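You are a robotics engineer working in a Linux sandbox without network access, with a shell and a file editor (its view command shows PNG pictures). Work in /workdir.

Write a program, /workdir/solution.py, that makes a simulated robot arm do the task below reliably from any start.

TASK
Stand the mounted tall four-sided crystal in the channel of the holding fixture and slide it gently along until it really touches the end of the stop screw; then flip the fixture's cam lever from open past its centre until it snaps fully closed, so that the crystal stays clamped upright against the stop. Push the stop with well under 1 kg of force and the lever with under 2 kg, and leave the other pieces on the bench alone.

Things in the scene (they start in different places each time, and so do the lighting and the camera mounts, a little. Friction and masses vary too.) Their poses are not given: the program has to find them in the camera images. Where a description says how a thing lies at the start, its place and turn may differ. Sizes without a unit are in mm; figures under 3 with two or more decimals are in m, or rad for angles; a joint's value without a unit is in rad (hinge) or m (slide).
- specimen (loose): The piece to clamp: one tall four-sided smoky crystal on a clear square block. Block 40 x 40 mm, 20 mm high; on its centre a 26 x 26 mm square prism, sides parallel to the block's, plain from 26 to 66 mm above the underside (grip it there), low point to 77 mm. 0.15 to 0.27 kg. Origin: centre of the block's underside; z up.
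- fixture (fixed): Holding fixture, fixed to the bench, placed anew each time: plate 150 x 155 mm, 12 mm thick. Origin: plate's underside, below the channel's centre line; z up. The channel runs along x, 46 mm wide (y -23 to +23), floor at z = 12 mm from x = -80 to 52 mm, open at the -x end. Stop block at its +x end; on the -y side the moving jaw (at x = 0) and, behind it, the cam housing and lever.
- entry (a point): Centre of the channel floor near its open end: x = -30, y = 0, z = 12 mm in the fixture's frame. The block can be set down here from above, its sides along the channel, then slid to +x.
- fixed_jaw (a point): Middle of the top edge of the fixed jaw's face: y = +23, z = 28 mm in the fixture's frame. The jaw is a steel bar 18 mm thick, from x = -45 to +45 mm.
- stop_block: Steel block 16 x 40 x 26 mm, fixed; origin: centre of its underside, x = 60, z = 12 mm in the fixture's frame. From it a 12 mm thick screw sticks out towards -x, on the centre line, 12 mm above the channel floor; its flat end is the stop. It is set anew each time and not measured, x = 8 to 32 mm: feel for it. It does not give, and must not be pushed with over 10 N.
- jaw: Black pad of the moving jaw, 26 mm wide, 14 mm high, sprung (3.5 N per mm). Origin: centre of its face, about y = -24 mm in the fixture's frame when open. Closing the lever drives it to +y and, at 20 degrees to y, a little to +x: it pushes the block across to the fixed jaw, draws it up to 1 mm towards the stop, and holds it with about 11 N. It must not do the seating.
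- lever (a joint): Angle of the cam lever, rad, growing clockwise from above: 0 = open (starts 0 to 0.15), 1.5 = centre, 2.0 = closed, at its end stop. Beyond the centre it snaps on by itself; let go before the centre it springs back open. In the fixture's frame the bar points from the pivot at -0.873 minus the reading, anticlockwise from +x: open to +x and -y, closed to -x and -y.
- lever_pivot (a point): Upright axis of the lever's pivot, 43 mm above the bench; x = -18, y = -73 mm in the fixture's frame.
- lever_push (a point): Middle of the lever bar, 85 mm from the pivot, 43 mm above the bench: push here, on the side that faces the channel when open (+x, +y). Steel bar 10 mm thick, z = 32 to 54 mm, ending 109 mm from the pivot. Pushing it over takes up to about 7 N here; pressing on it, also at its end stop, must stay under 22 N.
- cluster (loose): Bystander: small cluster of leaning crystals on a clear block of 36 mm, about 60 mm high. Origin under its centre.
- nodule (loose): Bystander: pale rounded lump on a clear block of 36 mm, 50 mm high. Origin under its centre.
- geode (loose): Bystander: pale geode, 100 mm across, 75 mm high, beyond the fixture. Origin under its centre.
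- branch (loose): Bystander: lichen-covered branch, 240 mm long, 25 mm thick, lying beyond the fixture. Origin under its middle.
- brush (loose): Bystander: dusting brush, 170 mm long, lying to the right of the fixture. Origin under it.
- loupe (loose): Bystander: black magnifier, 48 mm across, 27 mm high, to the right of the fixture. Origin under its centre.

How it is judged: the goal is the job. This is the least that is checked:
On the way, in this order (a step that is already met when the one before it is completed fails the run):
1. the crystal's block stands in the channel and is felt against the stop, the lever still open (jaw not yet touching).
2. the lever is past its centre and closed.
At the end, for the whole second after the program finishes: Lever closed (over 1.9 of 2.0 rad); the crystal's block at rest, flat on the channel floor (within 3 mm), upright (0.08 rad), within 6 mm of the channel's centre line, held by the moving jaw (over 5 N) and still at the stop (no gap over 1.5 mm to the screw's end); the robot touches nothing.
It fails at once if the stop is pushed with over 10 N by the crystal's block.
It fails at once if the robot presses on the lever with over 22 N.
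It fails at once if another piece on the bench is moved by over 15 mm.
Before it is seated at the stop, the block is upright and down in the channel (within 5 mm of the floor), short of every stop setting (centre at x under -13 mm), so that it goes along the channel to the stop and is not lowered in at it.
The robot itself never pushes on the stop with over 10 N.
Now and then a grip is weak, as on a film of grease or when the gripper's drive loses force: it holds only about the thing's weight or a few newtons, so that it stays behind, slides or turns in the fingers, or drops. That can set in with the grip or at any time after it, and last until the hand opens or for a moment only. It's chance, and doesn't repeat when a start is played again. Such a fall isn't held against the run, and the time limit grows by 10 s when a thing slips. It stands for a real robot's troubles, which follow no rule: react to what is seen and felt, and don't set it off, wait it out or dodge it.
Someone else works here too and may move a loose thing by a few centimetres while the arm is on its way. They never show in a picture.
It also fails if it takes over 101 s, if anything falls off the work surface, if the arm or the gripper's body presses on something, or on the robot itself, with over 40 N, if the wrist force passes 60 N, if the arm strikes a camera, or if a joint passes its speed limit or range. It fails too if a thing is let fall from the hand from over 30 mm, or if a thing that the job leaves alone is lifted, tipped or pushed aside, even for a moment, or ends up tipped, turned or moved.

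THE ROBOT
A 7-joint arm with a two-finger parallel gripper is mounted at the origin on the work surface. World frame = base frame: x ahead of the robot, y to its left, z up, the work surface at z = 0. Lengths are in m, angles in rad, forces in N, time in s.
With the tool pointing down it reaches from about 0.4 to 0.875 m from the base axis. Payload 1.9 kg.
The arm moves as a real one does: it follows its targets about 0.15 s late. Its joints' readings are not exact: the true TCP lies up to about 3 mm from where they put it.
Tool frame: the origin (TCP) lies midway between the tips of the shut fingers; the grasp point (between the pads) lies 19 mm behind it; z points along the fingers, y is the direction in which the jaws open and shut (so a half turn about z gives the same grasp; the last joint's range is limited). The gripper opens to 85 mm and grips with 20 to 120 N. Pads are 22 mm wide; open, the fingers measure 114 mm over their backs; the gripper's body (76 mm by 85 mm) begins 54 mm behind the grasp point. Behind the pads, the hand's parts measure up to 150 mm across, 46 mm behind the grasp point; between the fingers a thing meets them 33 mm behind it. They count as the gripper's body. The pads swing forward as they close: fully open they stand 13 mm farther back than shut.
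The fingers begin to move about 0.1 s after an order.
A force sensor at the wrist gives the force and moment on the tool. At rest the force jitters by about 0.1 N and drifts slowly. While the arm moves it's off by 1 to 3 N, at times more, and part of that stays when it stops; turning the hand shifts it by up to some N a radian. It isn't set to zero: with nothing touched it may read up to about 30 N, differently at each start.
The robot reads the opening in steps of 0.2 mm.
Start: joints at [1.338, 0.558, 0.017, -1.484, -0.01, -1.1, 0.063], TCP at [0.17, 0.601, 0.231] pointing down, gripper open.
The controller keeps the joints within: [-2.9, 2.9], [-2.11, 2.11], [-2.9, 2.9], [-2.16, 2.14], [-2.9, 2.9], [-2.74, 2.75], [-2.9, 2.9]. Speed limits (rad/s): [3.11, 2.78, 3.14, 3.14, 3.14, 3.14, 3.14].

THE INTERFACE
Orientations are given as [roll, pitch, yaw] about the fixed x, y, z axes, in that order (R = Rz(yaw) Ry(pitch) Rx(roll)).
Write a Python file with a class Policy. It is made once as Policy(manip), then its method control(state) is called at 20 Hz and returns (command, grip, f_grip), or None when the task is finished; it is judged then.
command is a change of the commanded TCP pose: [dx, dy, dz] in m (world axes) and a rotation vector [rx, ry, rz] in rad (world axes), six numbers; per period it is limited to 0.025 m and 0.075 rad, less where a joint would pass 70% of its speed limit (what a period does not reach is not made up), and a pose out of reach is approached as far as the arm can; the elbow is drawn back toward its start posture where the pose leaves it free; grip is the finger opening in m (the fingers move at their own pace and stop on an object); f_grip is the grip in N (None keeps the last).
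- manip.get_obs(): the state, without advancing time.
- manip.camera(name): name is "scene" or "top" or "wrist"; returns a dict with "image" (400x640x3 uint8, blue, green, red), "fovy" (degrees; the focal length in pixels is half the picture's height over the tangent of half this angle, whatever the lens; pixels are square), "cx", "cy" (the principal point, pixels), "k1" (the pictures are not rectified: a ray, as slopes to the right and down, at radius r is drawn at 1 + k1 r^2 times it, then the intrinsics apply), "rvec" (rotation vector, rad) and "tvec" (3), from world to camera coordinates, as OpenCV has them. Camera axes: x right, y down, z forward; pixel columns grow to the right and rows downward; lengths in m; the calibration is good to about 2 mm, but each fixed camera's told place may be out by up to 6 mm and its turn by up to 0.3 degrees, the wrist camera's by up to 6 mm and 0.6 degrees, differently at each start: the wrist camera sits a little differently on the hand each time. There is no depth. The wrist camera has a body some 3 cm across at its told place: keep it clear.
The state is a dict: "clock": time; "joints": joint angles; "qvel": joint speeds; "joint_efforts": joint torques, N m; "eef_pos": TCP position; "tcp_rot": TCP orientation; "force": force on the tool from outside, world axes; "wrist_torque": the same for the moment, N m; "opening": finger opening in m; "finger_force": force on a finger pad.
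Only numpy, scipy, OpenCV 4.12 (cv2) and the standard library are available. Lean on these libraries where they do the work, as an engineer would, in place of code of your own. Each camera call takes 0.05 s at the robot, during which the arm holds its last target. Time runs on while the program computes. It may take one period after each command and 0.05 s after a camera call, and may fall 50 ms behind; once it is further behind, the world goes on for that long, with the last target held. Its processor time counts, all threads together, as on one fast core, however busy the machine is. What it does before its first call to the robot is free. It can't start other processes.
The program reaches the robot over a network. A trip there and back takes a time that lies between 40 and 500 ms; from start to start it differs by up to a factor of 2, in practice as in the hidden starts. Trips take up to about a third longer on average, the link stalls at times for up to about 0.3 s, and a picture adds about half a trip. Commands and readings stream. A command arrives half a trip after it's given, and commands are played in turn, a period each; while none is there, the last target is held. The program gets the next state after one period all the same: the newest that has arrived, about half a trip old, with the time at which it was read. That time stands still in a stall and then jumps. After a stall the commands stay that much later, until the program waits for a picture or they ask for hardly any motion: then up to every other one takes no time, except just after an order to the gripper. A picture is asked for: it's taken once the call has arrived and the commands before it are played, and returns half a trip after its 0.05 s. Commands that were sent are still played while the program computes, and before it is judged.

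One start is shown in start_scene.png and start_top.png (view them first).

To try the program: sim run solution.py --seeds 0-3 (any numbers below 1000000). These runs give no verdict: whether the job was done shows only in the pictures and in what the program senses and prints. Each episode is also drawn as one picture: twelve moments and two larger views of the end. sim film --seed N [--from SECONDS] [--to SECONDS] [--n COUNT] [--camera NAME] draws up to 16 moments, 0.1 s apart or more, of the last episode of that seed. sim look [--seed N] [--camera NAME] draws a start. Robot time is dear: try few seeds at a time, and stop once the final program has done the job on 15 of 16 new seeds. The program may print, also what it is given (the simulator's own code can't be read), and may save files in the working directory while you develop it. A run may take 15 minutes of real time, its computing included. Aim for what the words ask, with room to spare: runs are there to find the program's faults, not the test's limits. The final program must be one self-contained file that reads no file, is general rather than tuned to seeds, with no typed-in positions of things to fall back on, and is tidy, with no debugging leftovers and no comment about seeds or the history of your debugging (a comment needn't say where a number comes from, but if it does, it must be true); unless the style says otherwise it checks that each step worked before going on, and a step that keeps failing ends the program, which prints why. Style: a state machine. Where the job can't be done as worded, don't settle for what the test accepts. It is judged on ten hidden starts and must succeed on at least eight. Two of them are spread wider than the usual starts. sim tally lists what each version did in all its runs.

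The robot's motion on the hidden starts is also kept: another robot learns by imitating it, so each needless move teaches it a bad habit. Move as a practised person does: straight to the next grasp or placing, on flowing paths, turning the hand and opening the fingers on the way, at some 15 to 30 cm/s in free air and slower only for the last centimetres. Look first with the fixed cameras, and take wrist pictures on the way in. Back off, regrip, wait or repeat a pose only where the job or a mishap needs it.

View /workdir/start_scene.png

View /workdir/start_top.png

```bash
cd /workdir; ls -la; sim --help; sim run --help; sim look --help; sim film --help; nproc; python3 -V
```

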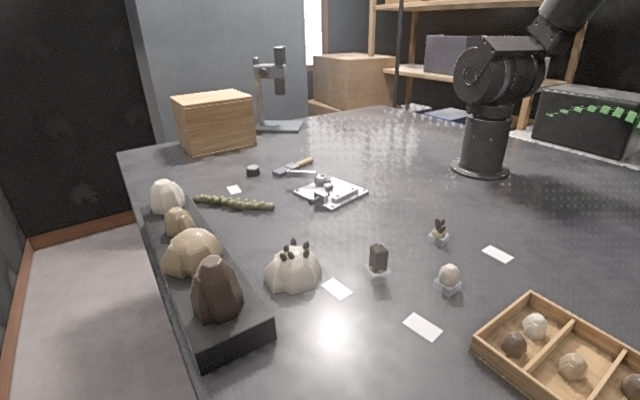

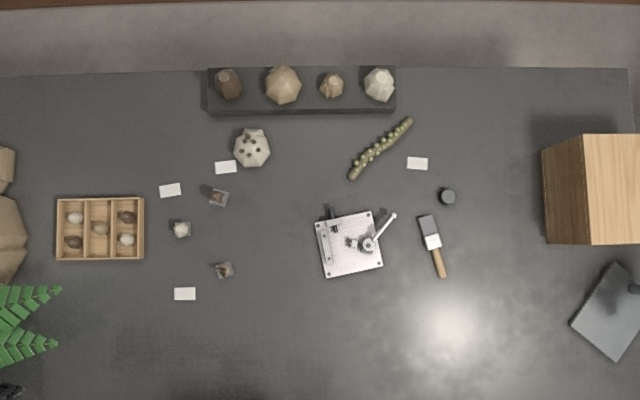

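```text
total 648
drwxr-xr-x  3 agent agent   4096 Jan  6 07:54 .
drwxr-xr-x 23 root  root    4096 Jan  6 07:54 ..
drwxr-xr-x  2 agent agent   4096 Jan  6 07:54 pics
-rw-r--r--  1 agent agent 347234 Jan  1  1970 start_scene.png
-rw-r--r--  1 agent agent 302333 Jan  1  1970 start_top.png
usage: sim [-h] {run,look,film,tally} ...

positional arguments:
  {run,look,film,tally}

options:
  -h, --help            show this help message and exit
usage: sim run [-h] [--seeds SEEDS] [--film] program

positional arguments:
  program

options:
  -h, --help     show this help message and exit
  --seeds SEEDS
  --film
usage: sim look [-h] [--seed SEED] [--camera CAMERA]

options:
  -h, --help       show this help message and exit
  --seed SEED
  --camera CAMERA
usage: sim film [-h] [--seed SEED] [--from START] [--to STOP] [--n N]
                [--camera CAMERA]

options:
  -h, --help       show this help message and exit
  --seed SEED
  --from START
  --to STOP
  --n N
  --camera CAMERA
4
Python 3.13.15
```

```bash
cd /workdir; for s in 0 1 2 3 4 5; do sim look --seed $s --camera top; done; sim look --seed 0 --camera wrist; sim look --seed 0; ls -la pics; sim tally; python3 -c "import cv2,scipy,numpy;print(cv2.__version__,scipy.__version__,numpy.__version__)"; pip list 2>/dev/null
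```

```text
picture: /workdir/pics/look_1.png
picture: /workdir/pics/look_2.png
picture: /workdir/pics/look_3.png
picture: /workdir/pics/look_4.png
picture: /workdir/pics/look_5.png
picture: /workdir/pics/look_6.png
picture: /workdir/pics/look_7.png
picture: /workdir/pics/look_8.png
total 2496
drwxr-xr-x 2 agent agent   4096 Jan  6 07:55 .
drwxr-xr-x 3 agent agent   4096 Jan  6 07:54 ..
-rw-r--r-- 1 agent agent 304796 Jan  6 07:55 look_1.png
-rw-r--r-- 1 agent agent 309648 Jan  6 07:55 look_2.png
-rw-r--r-- 1 agent agent 303307 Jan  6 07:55 look_3.png
-rw-r--r-- 1 agent agent 309157 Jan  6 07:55 look_4.png
-rw-r--r-- 1 agent agent 302144 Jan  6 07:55 look_5.png
-rw-r--r-- 1 agent agent 304774 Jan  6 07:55 look_6.png
-rw-r--r-- 1 agent agent 354993 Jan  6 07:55 look_7.png
-rw-r--r-- 1 agent agent 340665 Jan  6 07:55 look_8.png
no runs yet
4.12.0 1.16.1 2.3.5
```

```bash
cd /workdir; python3 -c "
import cv2,numpy as np
im=[cv2.imread(f'pics/look_{i}.png') for i in range(1,9)]
print(im[0].shape)
cv2.imwrite('m.png',np.vstack([np.hstack(im[i:i+2]) for i in range(0,8,2)]))
cv2.imwrite('m2.png',np.vstack([np.hstack([cv2.resize(x[110:330,140:480],None,fx=2.5,fy=2.5,interpolation=cv2.INTER_CUBIC) for x in im[i:i+2]]) for i in range(0,6,2)]))
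"
```

View /workdir/m.png

View /workdir/m2.png

```text
(400, 640, 3)
```

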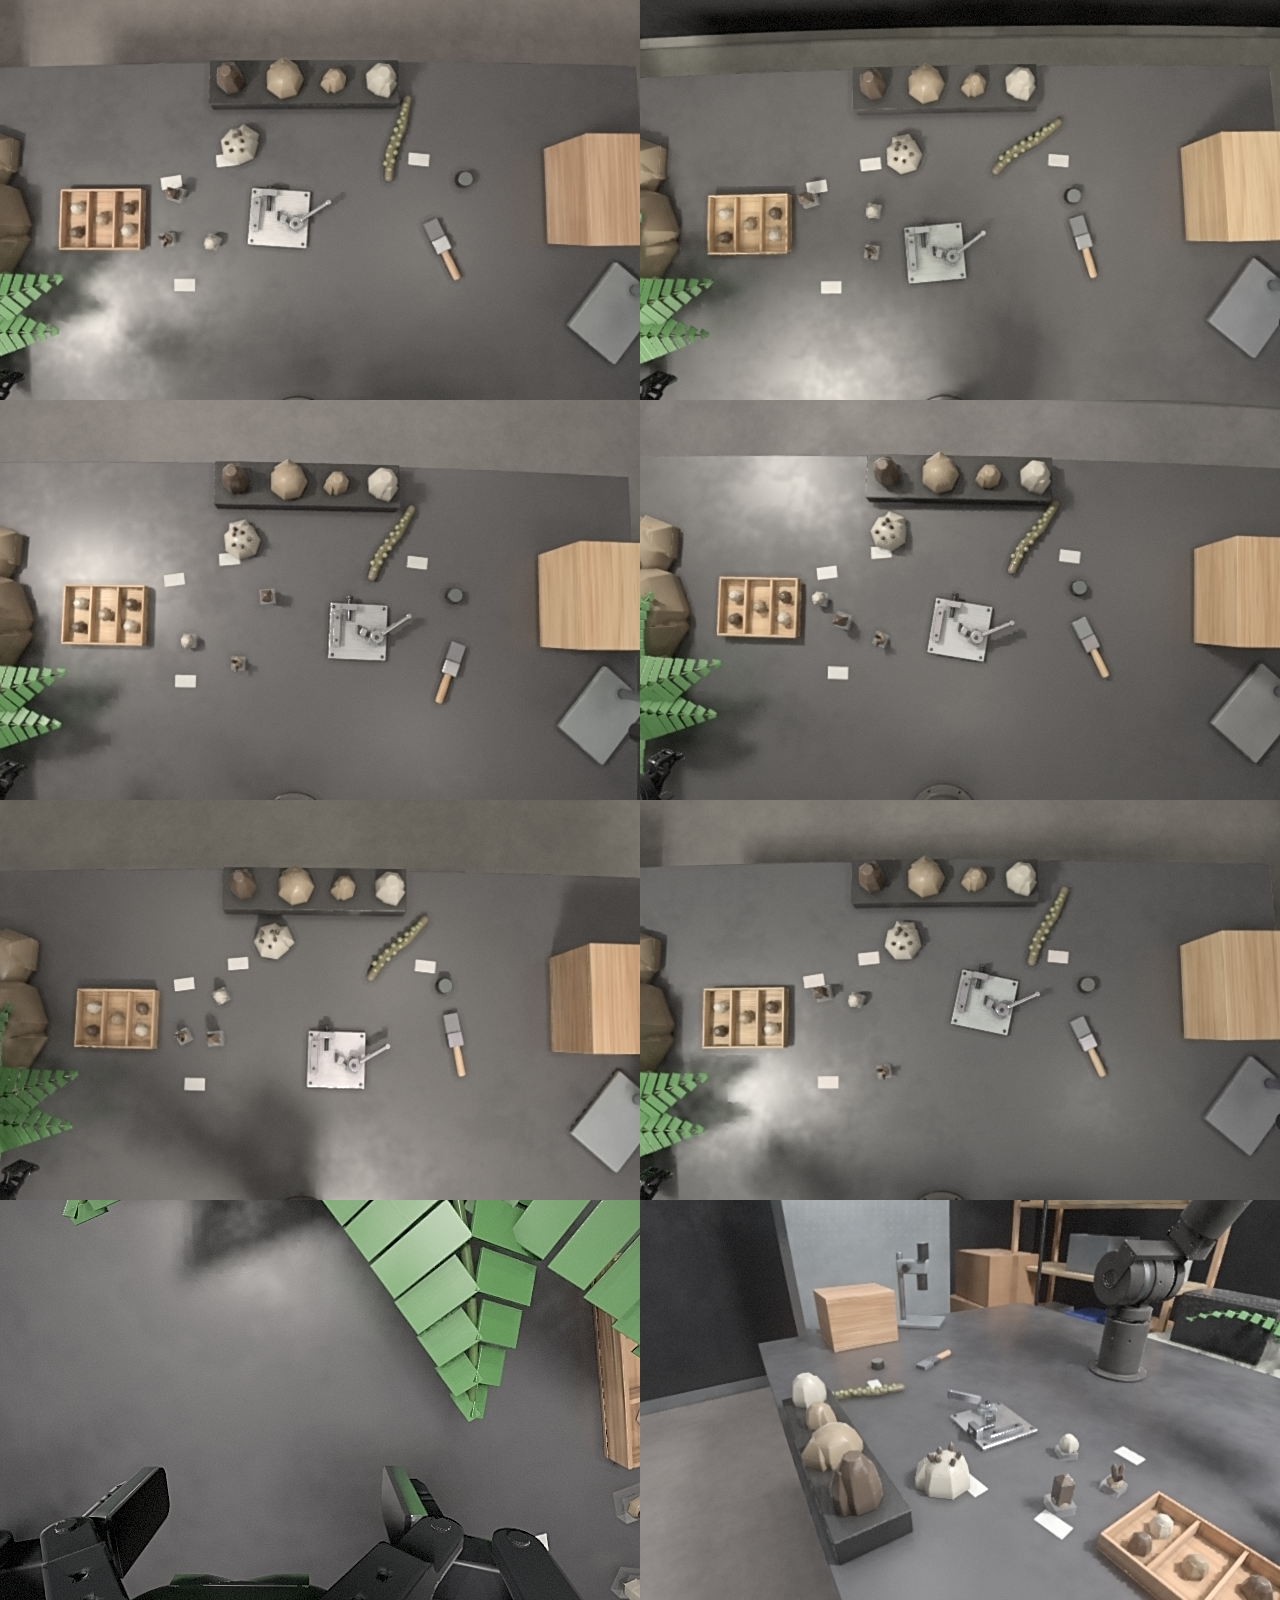

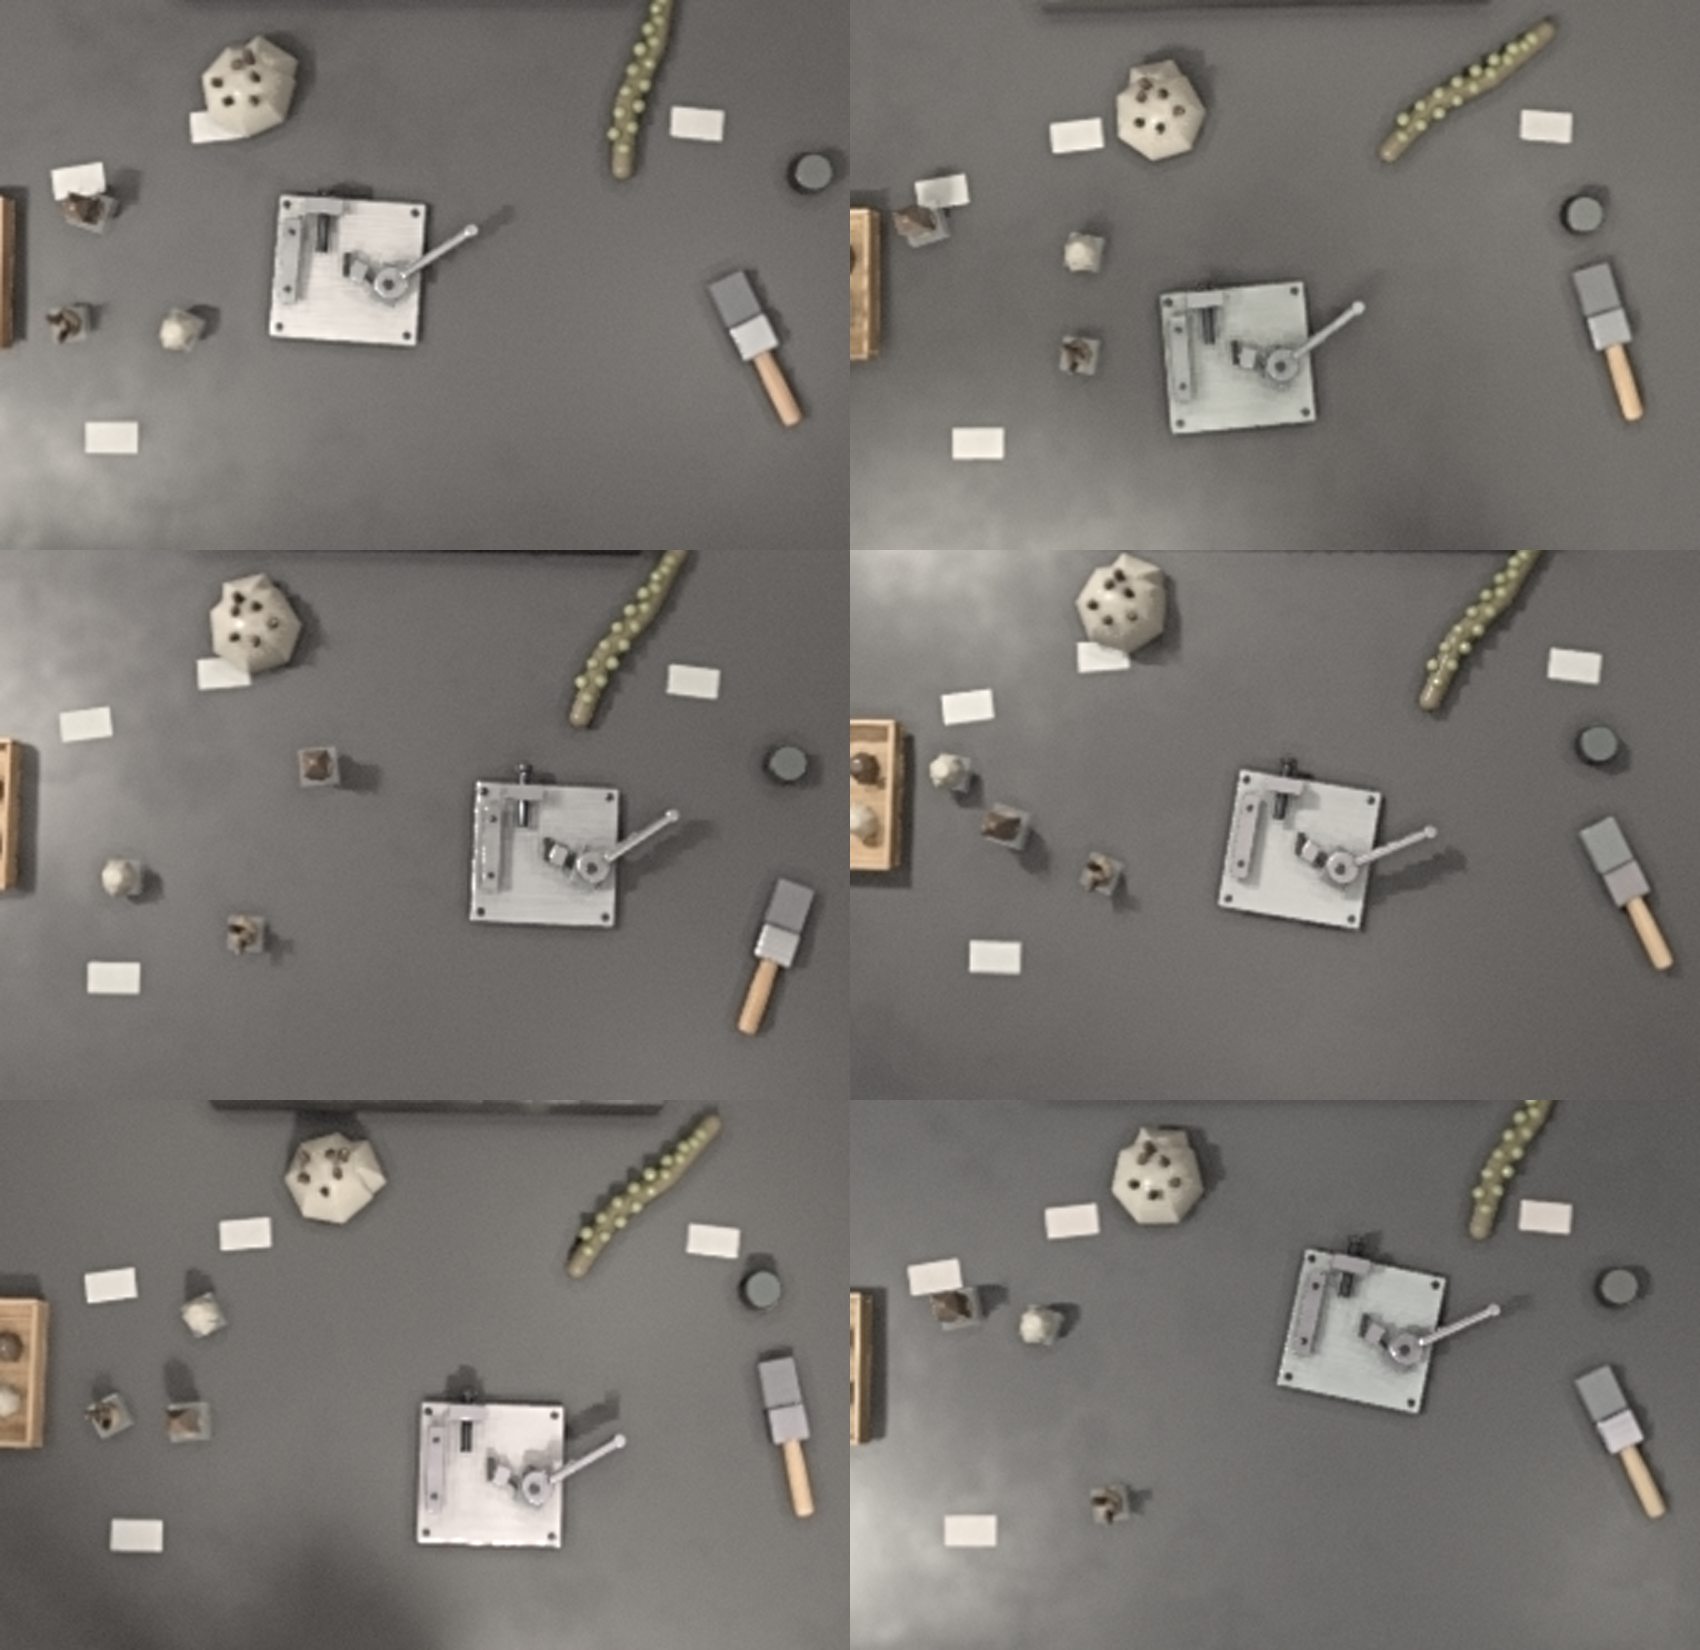

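```bash
cd /workdir; mkdir -p data; cat > probe0.py <<'E'
import numpy as np, pickle, time, os
class Policy:
    def __init__(s,m):
        s.m=m
    def control(s,st):
        d={n:s.m.camera(n) for n in ('top','scene','wrist')}
        d['st']=st
        k=len(os.listdir('/workdir/data'))
        pickle.dump(d,open(f'/workdir/data/start_{k}_{np.random.default_rng().integers(1e6)}.pkl','wb'))
        print(st, s.m.get_obs()['clock'])
        for n in ('top','scene','wrist'): print(n,{k:v for k,v in d[n].items() if k!='image'})
        return None
E
time sim run probe0.py --seeds 0-1; ls data pics
```

```text
seed 0: ran (2.38 s)
  peaks (forces smoothed over 0.04 s; joint_speed as a share of its limit): {'wrist_N': 0.12, 'joint_speed': 0.0}
  printed:
    {'clock': 0.0, 'joints': array([ 1.33818542,  0.55886228,  0.01742094, -1.4848215 , -0.01020806,
           -1.09963497,  0.06262616]), 'qvel': array([-0.00239757, -0.00143725, -0.00161767, -0.00026429,  0.0015231 ,
            0.00408859,  0.00014917]), 'joint_efforts': array([-1.97593188e-02, -7.71453612e+01, -2.44595853e+00,  1.97554454e+01,
           -7.17974041e-01, -3.64112341e-03,  1.09511374e-02]), 'eef_pos': array([0.17003305, 0.6010768 , 0.23041438]), 'tcp_rot': array([-3.14154687e+00,  1.64215242e-03,  1.29499447e+00]), 'force': array([ 2.93559491,  5.45566282, -9.12633472]), 'wrist_torque': array([ 0.13761815, -0.17661489, -0.06332249]), 'finger_force': 0.0, 'opening': 0.08536} 0.9833
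    top {'fovy': 48.3294330566821, 'cx': 316.55845736608455, 'cy': 199.45543790118097, 'k1': -0.06512041681352655, 'rvec': array([ 2.17983366, -2.19576462,  0.07732975]), 'tvec': array([-0.0472509 ,  0.61483749,  1.15579179])}
    scene {'fovy': 61.4013876644544, 'cx': 319.4724040026406, 'cy': 200.081402931069, 'k1': -0.06077405329757821, 'rvec': array([ 0.69268986,  2.37039455, -1.40962513]), 'tvec': array([ 0.52195133, -0.09350342,  1.11641162])}
    wrist {'fovy': 58.741926599063206, 'cx': 322.36924427968574, 'cy': 202.41280662882266, 'k1': -0.029826677138171304, 'rvec': array([-2.85186458,  0.39673666,  0.05422027]), 'tvec': array([-0.02120359,  0.56886955,  0.54330574])}
seed 1: ran (2.93 s)
  peaks (forces smoothed over 0.04 s; joint_speed as a share of its limit): {'wrist_N': 0.12, 'joint_speed': 0.0}
  printed:
    {'clock': 0.0, 'joints': array([ 1.33820237,  0.55887782,  0.01739729, -1.48483838, -0.01020327,
           -1.09959013,  0.06259265]), 'qvel': array([-0.00208065, -0.0006324 ,  0.00251707,  0.00161055,  0.00179514,
            0.00244357,  0.00077006]), 'joint_efforts': array([-1.81639087e-02, -7.71334899e+01, -2.44025153e+00,  1.97695770e+01,
           -7.07399179e-01,  9.18312792e-04,  1.07652637e-02]), 'eef_pos': array([0.17003491, 0.60107929, 0.23039995]), 'tcp_rot': array([-3.14155393e+00,  1.62949105e-03,  1.29502284e+00]), 'force': array([ 0.76089927, -5.3340506 , -2.35693752]), 'wrist_torque': array([-0.05678754,  0.00871769, -0.05614461]), 'finger_force': 0.0, 'opening': 0.08536} 1.4583
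    top {'fovy': 48.3294330566821, 'cx': 316.55845736608455, 'cy': 199.45543790118097, 'k1': -0.06512041681352655, 'rvec': array([ 2.15861847, -2.20274643,  0.08364576]), 'tvec': array([-0.0248419 ,  0.61074724,  1.17215679])}
    scene {'fovy': 61.4013876644544, 'cx': 319.4724040026406, 'cy': 200.081402931069, 'k1': -0.06077405329757821, 'rvec': array([ 0.71778303,  2.33389149, -1.42336679]), 'tvec': array([ 0.50965589, -0.10332853,  1.09812363])}
    wrist {'fovy': 58.741926599063206, 'cx': 322.36924427968574, 'cy': 202.41280662882266, 'k1': -0.029826677138171304, 'rvec': array([-2.85186448,  0.39673641,  0.05422025]), 'tvec': array([-0.02121483,  0.5688697 ,  0.54330016])}
2 run
data:
start_0_253714.pkl
start_1_359922.pkl

pics:
look_1.png
look_2.png
look_3.png
look_4.png
look_5.png
look_6.png
look_7.png
look_8.png

real	0m5.425s
user	0m0.026s
sys	0m0.015s
```

```bash
cd /workdir; cat > t.py <<'E'
import pickle,glob,numpy as np,cv2
from scipy.spatial.transform import Rotation as Ro
np.set_printoptions(precision=4,suppress=True)
for f in sorted(glob.glob('data/start*')):
    d=pickle.load(open(f,'rb'))
    for n in('top','scene','wrist'):
        c=d[n];R=Ro.from_rotvec(c['rvec']).as_matrix();p=-R.T@c['tvec'];print(n,p,R[2])
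    Rt=Ro.from_euler('xyz',d['st']['tcp_rot']).as_matrix()
    print(Rt.T@(p-d['st']['eef_pos']));print(Rt.T@R.T);print(Rt)
E
python3 t.py
```

```text
top [ 0.5342 -0.0486  1.1951] [ 0.0682 -0.0026 -0.9977]
scene [0.9989 0.5769 0.4438] [-0.481  -0.7367 -0.4752]
wrist [0.2095 0.6589 0.3757] [-0.0723 -0.2512 -0.9652]
[ 0.0662  0.0222 -0.1454]
[[-0.0008 -0.9657 -0.2598]
 [ 1.     -0.0005 -0.0011]
 [ 0.001  -0.2598  0.9657]]
[[ 0.2723  0.9622 -0.0005]
 [ 0.9622 -0.2723 -0.0016]
 [-0.0016 -0.     -1.    ]]
top [ 0.5167 -0.0381  1.2162] [ 0.0781  0.0007 -0.9969]
scene [1.0017 0.5555 0.4054] [-0.5055 -0.7325 -0.456 ]
wrist [0.2095 0.6589 0.3757] [-0.0723 -0.2512 -0.9652]
[ 0.0662  0.0222 -0.1454]
[[-0.0008 -0.9657 -0.2598]
 [ 1.     -0.0005 -0.0011]
 [ 0.001  -0.2598  0.9657]]
[[ 0.2723  0.9622 -0.0005]
 [ 0.9622 -0.2723 -0.0016]
 [-0.0016 -0.     -1.    ]]
```

```bash
cd /workdir; cat > cam.py <<'E'
import numpy as np, cv2
class Cam:
    def __init__(s,d):
        s.im=d['image']; f=200/np.tan(np.radians(d['fovy'])/2); s.f=f
        s.K=np.array([[f,0,d['cx']],[0,f,d['cy']],[0,0,1]]); s.D=np.array([d['k1'],0,0,0.])
        s.R=cv2.Rodrigues(np.array(d['rvec'],float))[0]; s.p=-s.R.T@d['tvec']
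    def proj(s,P):
        q=(np.asarray(P)-s.p)@s.R.T; u=q[...,:2]/q[...,2:]
        return u*(1+s.D[0]*(u**2).sum(-1,keepdims=True))*s.f+s.K[:2,2]
    def ray(s,uv):
        u=cv2.undistortPoints(np.array(uv,float).reshape(-1,1,2),s.K,s.D).reshape(-1,2)
        return np.c_[u,np.ones(len(u))]@s.R
    def plane(s,uv,z):
        r=s.ray(uv); return s.p+r*((z-s.p[2])/r[:,2])[:,None]
E
cat > t.py <<'E'
import pickle,glob,numpy as np,cv2
from cam import Cam
np.set_printoptions(precision=4,suppress=True)
d=pickle.load(open(sorted(glob.glob('data/start*'))[0],'rb'))
c=Cam(d['top']); print(c.plane([[252,187],[312,190],[307,247],[248,244]],0.012),c.plane([[174,194]],.05),c.plane([[168,239],[212,241]],.04), c.plane([[62,278],[58,330]],.1))
ims=[pickle.load(open(f,'rb'))['wrist']['image'] for f in sorted(glob.glob('data/start*'))]
cv2.imwrite('m.png',np.vstack([cv2.resize((255*(x[230:]/255)**.55).astype('u1'),None,fx=2.5,fy=2.5,interpolation=cv2.INTER_CUBIC) for x in ims]))
E
python3 t.py
```

View /workdir/m.png

```text
[[ 0.6497  0.1203  0.012 ]
 [ 0.6404 -0.0398  0.012 ]
 [ 0.4893 -0.0256  0.012 ]
 [ 0.4982  0.1306  0.012 ]] [[0.6293 0.3179 0.05  ]] [[0.5129 0.3354 0.04  ]
 [0.5073 0.22   0.04  ]] [[0.4176 0.5839 0.1   ]
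 [0.2889 0.5927 0.1   ]]
```

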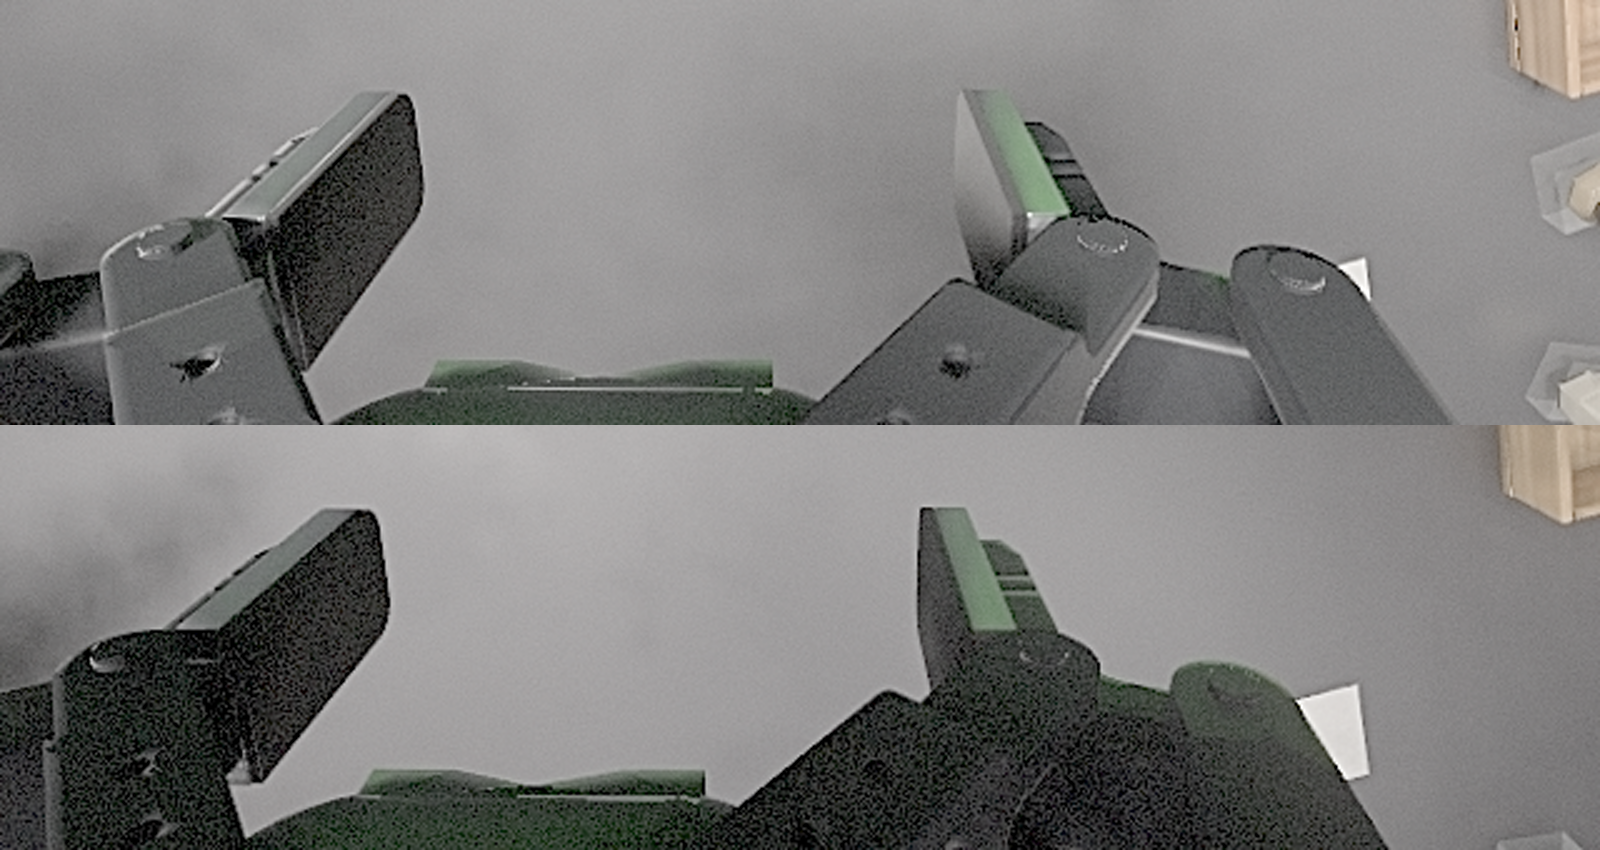

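```bash
cd /workdir; cat > probe1.py <<'E'
import numpy as np, pickle
from scipy.spatial.transform import Rotation as Ro
class Policy:
    def __init__(s,m):
        s.m=m; s.g=s.run(); s.log=[]; s.pics=[]; s.grip=.085; s.p=None
    def move(s,p,yaw,T):
        p0=s.p.copy();y0=s.yaw;n=int(T*20)
        for i in range(1,n+1):
            u=i/n;u=u**3*(10-15*u+6*u*u)
            q=p0+(np.array(p)-p0)*u;y=y0+(yaw-y0)*u
            c=np.r_[q-s.p,0,0,y-s.yaw];s.p=q;s.yaw=y
            yield c
    def wait(s,n):
        for i in range(n): yield np.zeros(6)
    def pic(s,n='wrist'):
        t=s.st['clock'];d=s.m.camera(n);d['st']=s.m.get_obs();d['cmd']=(s.p.copy(),s.yaw);s.pics.append(d)
        print(n,t,d['st']['clock'],s.p,d['st']['eef_pos'],d['st']['tcp_rot'],d['st']['opening'])
    def run(s):
        s.p=s.st['eef_pos'].copy();s.yaw=s.st['tcp_rot'][2]
        s.pic('top');s.pic('scene');s.pic()
        yield from s.move([.61,.318,.15],0,2.6)
        s.pic()
        yield from s.wait(4)
        s.pic()
        s.grip=.06
        yield from s.move([.625,.318,.10],0,.8)
        yield from s.wait(6)
        s.pic()
        yield from s.move([.55,.08,.15],-.07,1.6)
        yield from s.wait(6)
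        s.pic()
        s.grip=.026
        yield from s.move([.54,.08,.09],-.07,.8)
        yield from s.wait(6)
        s.pic()
        yield from s.move([.57,.0,.10],-.07,.8)
        yield from s.wait(6)
        s.pic()
        yield from s.move([.50,.08,.10],-.07,.8)
        yield from s.wait(6)
        s.pic()
        pickle.dump((s.pics,s.log),open('/workdir/data/probe1.pkl','wb'))
    def control(s,st):
        s.st=st
        c=next(s.g,None)
        if c is None: return None
        s.log.append((st,s.p.copy(),s.yaw))
        return c,s.grip,40
E
sim run probe1.py --seeds 0; python3 -c "
import pickle,cv2,numpy as np
p,l=pickle.load(open('data/probe1.pkl','rb'))
im=[x['image'] for x in p[2:]]
cv2.imwrite('m.png',np.vstack([np.hstack(im[i:i+2]) for i in range(0,8,2)]))
np.set_printoptions(precision=4,suppress=True,linewidth=200)
for st,q,y in l[::4]: print(round(st['clock'],3),q,st['eef_pos'],st['force'].round(2),st['opening'])
"
```

View /workdir/m.png

```text
seed 0: ran (14.17 s)
  peaks (forces smoothed over 0.04 s; joint_speed as a share of its limit): {'wrist_N': 1.18, 'joint_speed': 0.17}
  printed:
    top 0.0 0.25 [0.17003305 0.6010768  0.23041438] [0.17005594 0.60118183 0.2312869 ] [-3.14149724e+00  2.16352176e-04  1.29503499e+00] 0.08536
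    scene 0.0 0.6167 [0.17003305 0.6010768  0.23041438] [0.17006591 0.60117108 0.23127607] [-3.14149910e+00  2.39814035e-04  1.29500098e+00] 0.08536
    wrist 0.0 0.9833 [0.17003305 0.6010768  0.23041438] [0.1700825  0.60117014 0.23128516] [-3.14154596e+00  2.25304032e-04  1.29501422e+00] 0.08536
    wrist 3.575 3.9833 [0.61  0.318 0.15 ] [0.60950646 0.31887528 0.15023668] [-3.14038850e+00  1.31704904e-03 -4.23074861e-04] 0.08492000000000001
    wrist 4.1833 4.5667 [0.61  0.318 0.15 ] [0.61070357 0.31913167 0.14966489] [3.14121921e+00 1.41880991e-03 5.95599039e-04] 0.08492000000000001
    wrist 5.6667 6.05 [0.625 0.318 0.1  ] [0.62434491 0.31802256 0.09815459] [3.13972952e+00 3.49583734e-03 1.77412303e-04] 0.06006
    wrist 7.95 8.3167 [0.55 0.08 0.15] [0.54987971 0.07907819 0.15093287] [-3.14100681e+00  9.31696436e-05 -7.37370776e-02] 0.06006
    wrist 9.3917 9.825 [0.54 0.08 0.09] [0.54013308 0.08020131 0.09068575] [ 3.14111674e+00  2.18846510e-04 -6.81688366e-02] 0.02596
    wrist 10.9 11.3167 [0.57 0.   0.1 ] [0.56992139 0.00114957 0.10080996] [-3.14114202e+00  1.66228441e-04 -6.88048533e-02] 0.02596
    wrist 12.4083 12.7417 [0.5  0.08 0.1 ] [0.5004296  0.07993298 0.10063718] [ 3.14086313e+00  3.54056622e-04 -6.92761190e-02] 0.02596
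seed 0 drawn, picture: /workdir/pics/film_3_0.png
1 run
0.0 [0.1701 0.6011 0.2304] [0.17   0.6011 0.2304] [ 2.94  5.46 -9.13] 0.08536
1.167 [0.1734 0.5989 0.2298] [0.1701 0.6012 0.2313] [ 2.7   5.43 -9.28] 0.08536
1.392 [0.1873 0.5899 0.2273] [0.1701 0.6012 0.2313] [ 2.41  5.21 -9.09] 0.08492000000000001
1.583 [0.2156 0.5718 0.2221] [0.1715 0.6012 0.2316] [ 2.08  6.26 -8.96] 0.08492000000000001
1.758 [0.2582 0.5443 0.2143] [0.1833 0.5952 0.2307] [ 2.29  6.17 -9.89] 0.08492000000000001
1.975 [0.3126 0.5093 0.2044] [0.2098 0.5767 0.2246] [ 2.48  4.74 -9.05] 0.08492000000000001
2.183 [0.3742 0.4697 0.1931] [0.2524 0.5492 0.2173] [ 1.16  6.06 -9.85] 0.08492000000000001
2.383 [0.4372 0.4292 0.1816] [0.3052 0.516  0.2118] [ 1.87  4.55 -9.94] 0.08492000000000001
2.583 [0.4958 0.3915 0.1709] [0.3644 0.4751 0.1995] [ 2.52  5.63 -8.51] 0.08492000000000001
2.742 [0.5448 0.3599 0.1619] [0.4113 0.4393 0.1877] [  3.93   7.34 -11.56] 0.08492000000000001
2.958 [0.5804 0.337  0.1554] [0.4777 0.3983 0.1758] [ 2.75  5.28 -8.22] 0.08492000000000001
3.167 [0.6013 0.3236 0.1516] [0.5318 0.3634 0.1657] [  2.61   4.88 -10.24] 0.08492000000000001
3.375 [0.6092 0.3185 0.1501] [0.5719 0.3361 0.1584] [ 2.65  4.02 -9.96] 0.08492000000000001
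3.575 [0.61  0.318 0.15 ] [0.5972 0.3227 0.1543] [ 3.82  4.38 -9.38] 0.08492000000000001
4.183 [0.61   0.318  0.1499] [0.6098 0.3186 0.1502] [ 3.13  5.06 -9.27] 0.08492000000000001
4.733 [0.6127 0.318  0.141 ] [0.6113 0.319  0.1515] [ 3.35  4.85 -8.96] 0.08492000000000001
4.967 [0.6192 0.318  0.1192] [0.6117 0.3193 0.1518] [ 3.31  5.11 -8.61] 0.07172
5.15 [0.6243 0.318  0.1024] [0.6145 0.3195 0.1469] [ 1.67  4.56 -9.2 ] 0.06006
5.367 [0.625 0.318 0.1  ] [0.6198 0.3185 0.1224] [ 3.03  5.02 -8.91] 0.06006
5.567 [0.625 0.318 0.1  ] [0.6236 0.3179 0.1035] [ 2.87  4.5  -9.11] 0.06006
6.142 [0.6245 0.3163 0.1004] [0.6245 0.318  0.0986] [ 3.09  5.18 -9.17] 0.06006
6.333 [0.6195 0.3005 0.1037] [0.6251 0.3181 0.1004] [ 3.14  4.99 -9.07] 0.06006
6.542 [0.6081 0.2643 0.1113] [0.6238 0.3158 0.1008] [ 2.81  4.96 -9.25] 0.06006
6.733 [0.5919 0.2129 0.1221] [0.6187 0.2999 0.1041] [ 3.08  4.79 -9.02] 0.06006
6.95 [0.5746 0.1581 0.1336] [0.6076 0.2683 0.1116] [ 2.85  5.86 -8.58] 0.06006
7.142 [0.5604 0.1131 0.143 ] [0.5937 0.2192 0.1225] [ 2.87  6.04 -7.04] 0.06006
7.35 [0.5522 0.0871 0.1485] [0.5765 0.1627 0.1351] [ 4.41  4.58 -7.84] 0.06006
7.508 [0.55   0.0801 0.15  ] [0.5652 0.1269 0.1427] [ 2.66  5.4  -9.54] 0.06006
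7.742 [0.55 0.08 0.15] [0.5538 0.0903 0.1494] [ 2.77  5.07 -8.82] 0.06006
7.95 [0.55   0.08   0.1499] [0.5505 0.0807 0.1507] [ 3.11  5.08 -9.05] 0.06006
8.517 [0.5482 0.08   0.1392] [0.5499 0.0807 0.1508] [ 3.11  5.09 -9.2 ] 0.06006
8.708 [0.5438 0.08   0.113 ] [0.55   0.0805 0.1506] [ 3.35  4.58 -8.8 ] 0.0506
8.908 [0.5405 0.08   0.0929] [0.5499 0.0808 0.1447] [ 3.22  4.31 -8.1 ] 0.02596
9.092 [0.54 0.08 0.09] [0.5457 0.0799 0.1208] [ 2.34  4.09 -8.46] 0.02596
9.317 [0.54 0.08 0.09] [0.5408 0.0789 0.0954] [ 3.28  5.02 -9.92] 0.02596
9.925 [0.5415 0.0761 0.0905] [0.5401 0.0802 0.0907] [ 3.55  4.64 -9.15] 0.02596
10.117 [0.5515 0.0493 0.0938] [0.5401 0.0802 0.0907] [ 3.52  4.52 -9.02] 0.02596
10.325 [0.5646 0.0144 0.0982] [0.5408 0.0761 0.0905] [ 3.53  5.68 -8.98] 0.02596
10.525 [0.5699 0.0002 0.1   ] [0.5475 0.0512 0.0934] [ 3.34  4.79 -8.33] 0.02596
10.725 [0.57 0.   0.1 ] [0.5607 0.0172 0.0982] [ 4.    3.98 -8.88] 0.02596
10.9 [0.5698 0.0002 0.1   ] [0.5679 0.0018 0.1002] [ 4.    4.32 -9.22] 0.02596
11.5 [0.5574 0.0144 0.1   ] [0.5701 0.0009 0.1009] [ 2.89  4.98 -9.94] 0.02596
11.708 [0.5269 0.0493 0.1   ] [0.5701 0.0003 0.1009] [ 3.07  5.07 -9.  ] 0.02596
11.933 [0.5034 0.0761 0.1   ] [0.5605 0.0126 0.0988] [ 5.4   2.94 -9.19] 0.02596
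12.117 [0.5  0.08 0.1 ] [0.5365 0.0413 0.1003] [ 3.85  4.31 -8.82] 0.02596
12.325 [0.5  0.08 0.1 ] [0.5097 0.0734 0.1013] [ 2.67  6.39 -9.03] 0.02596
```

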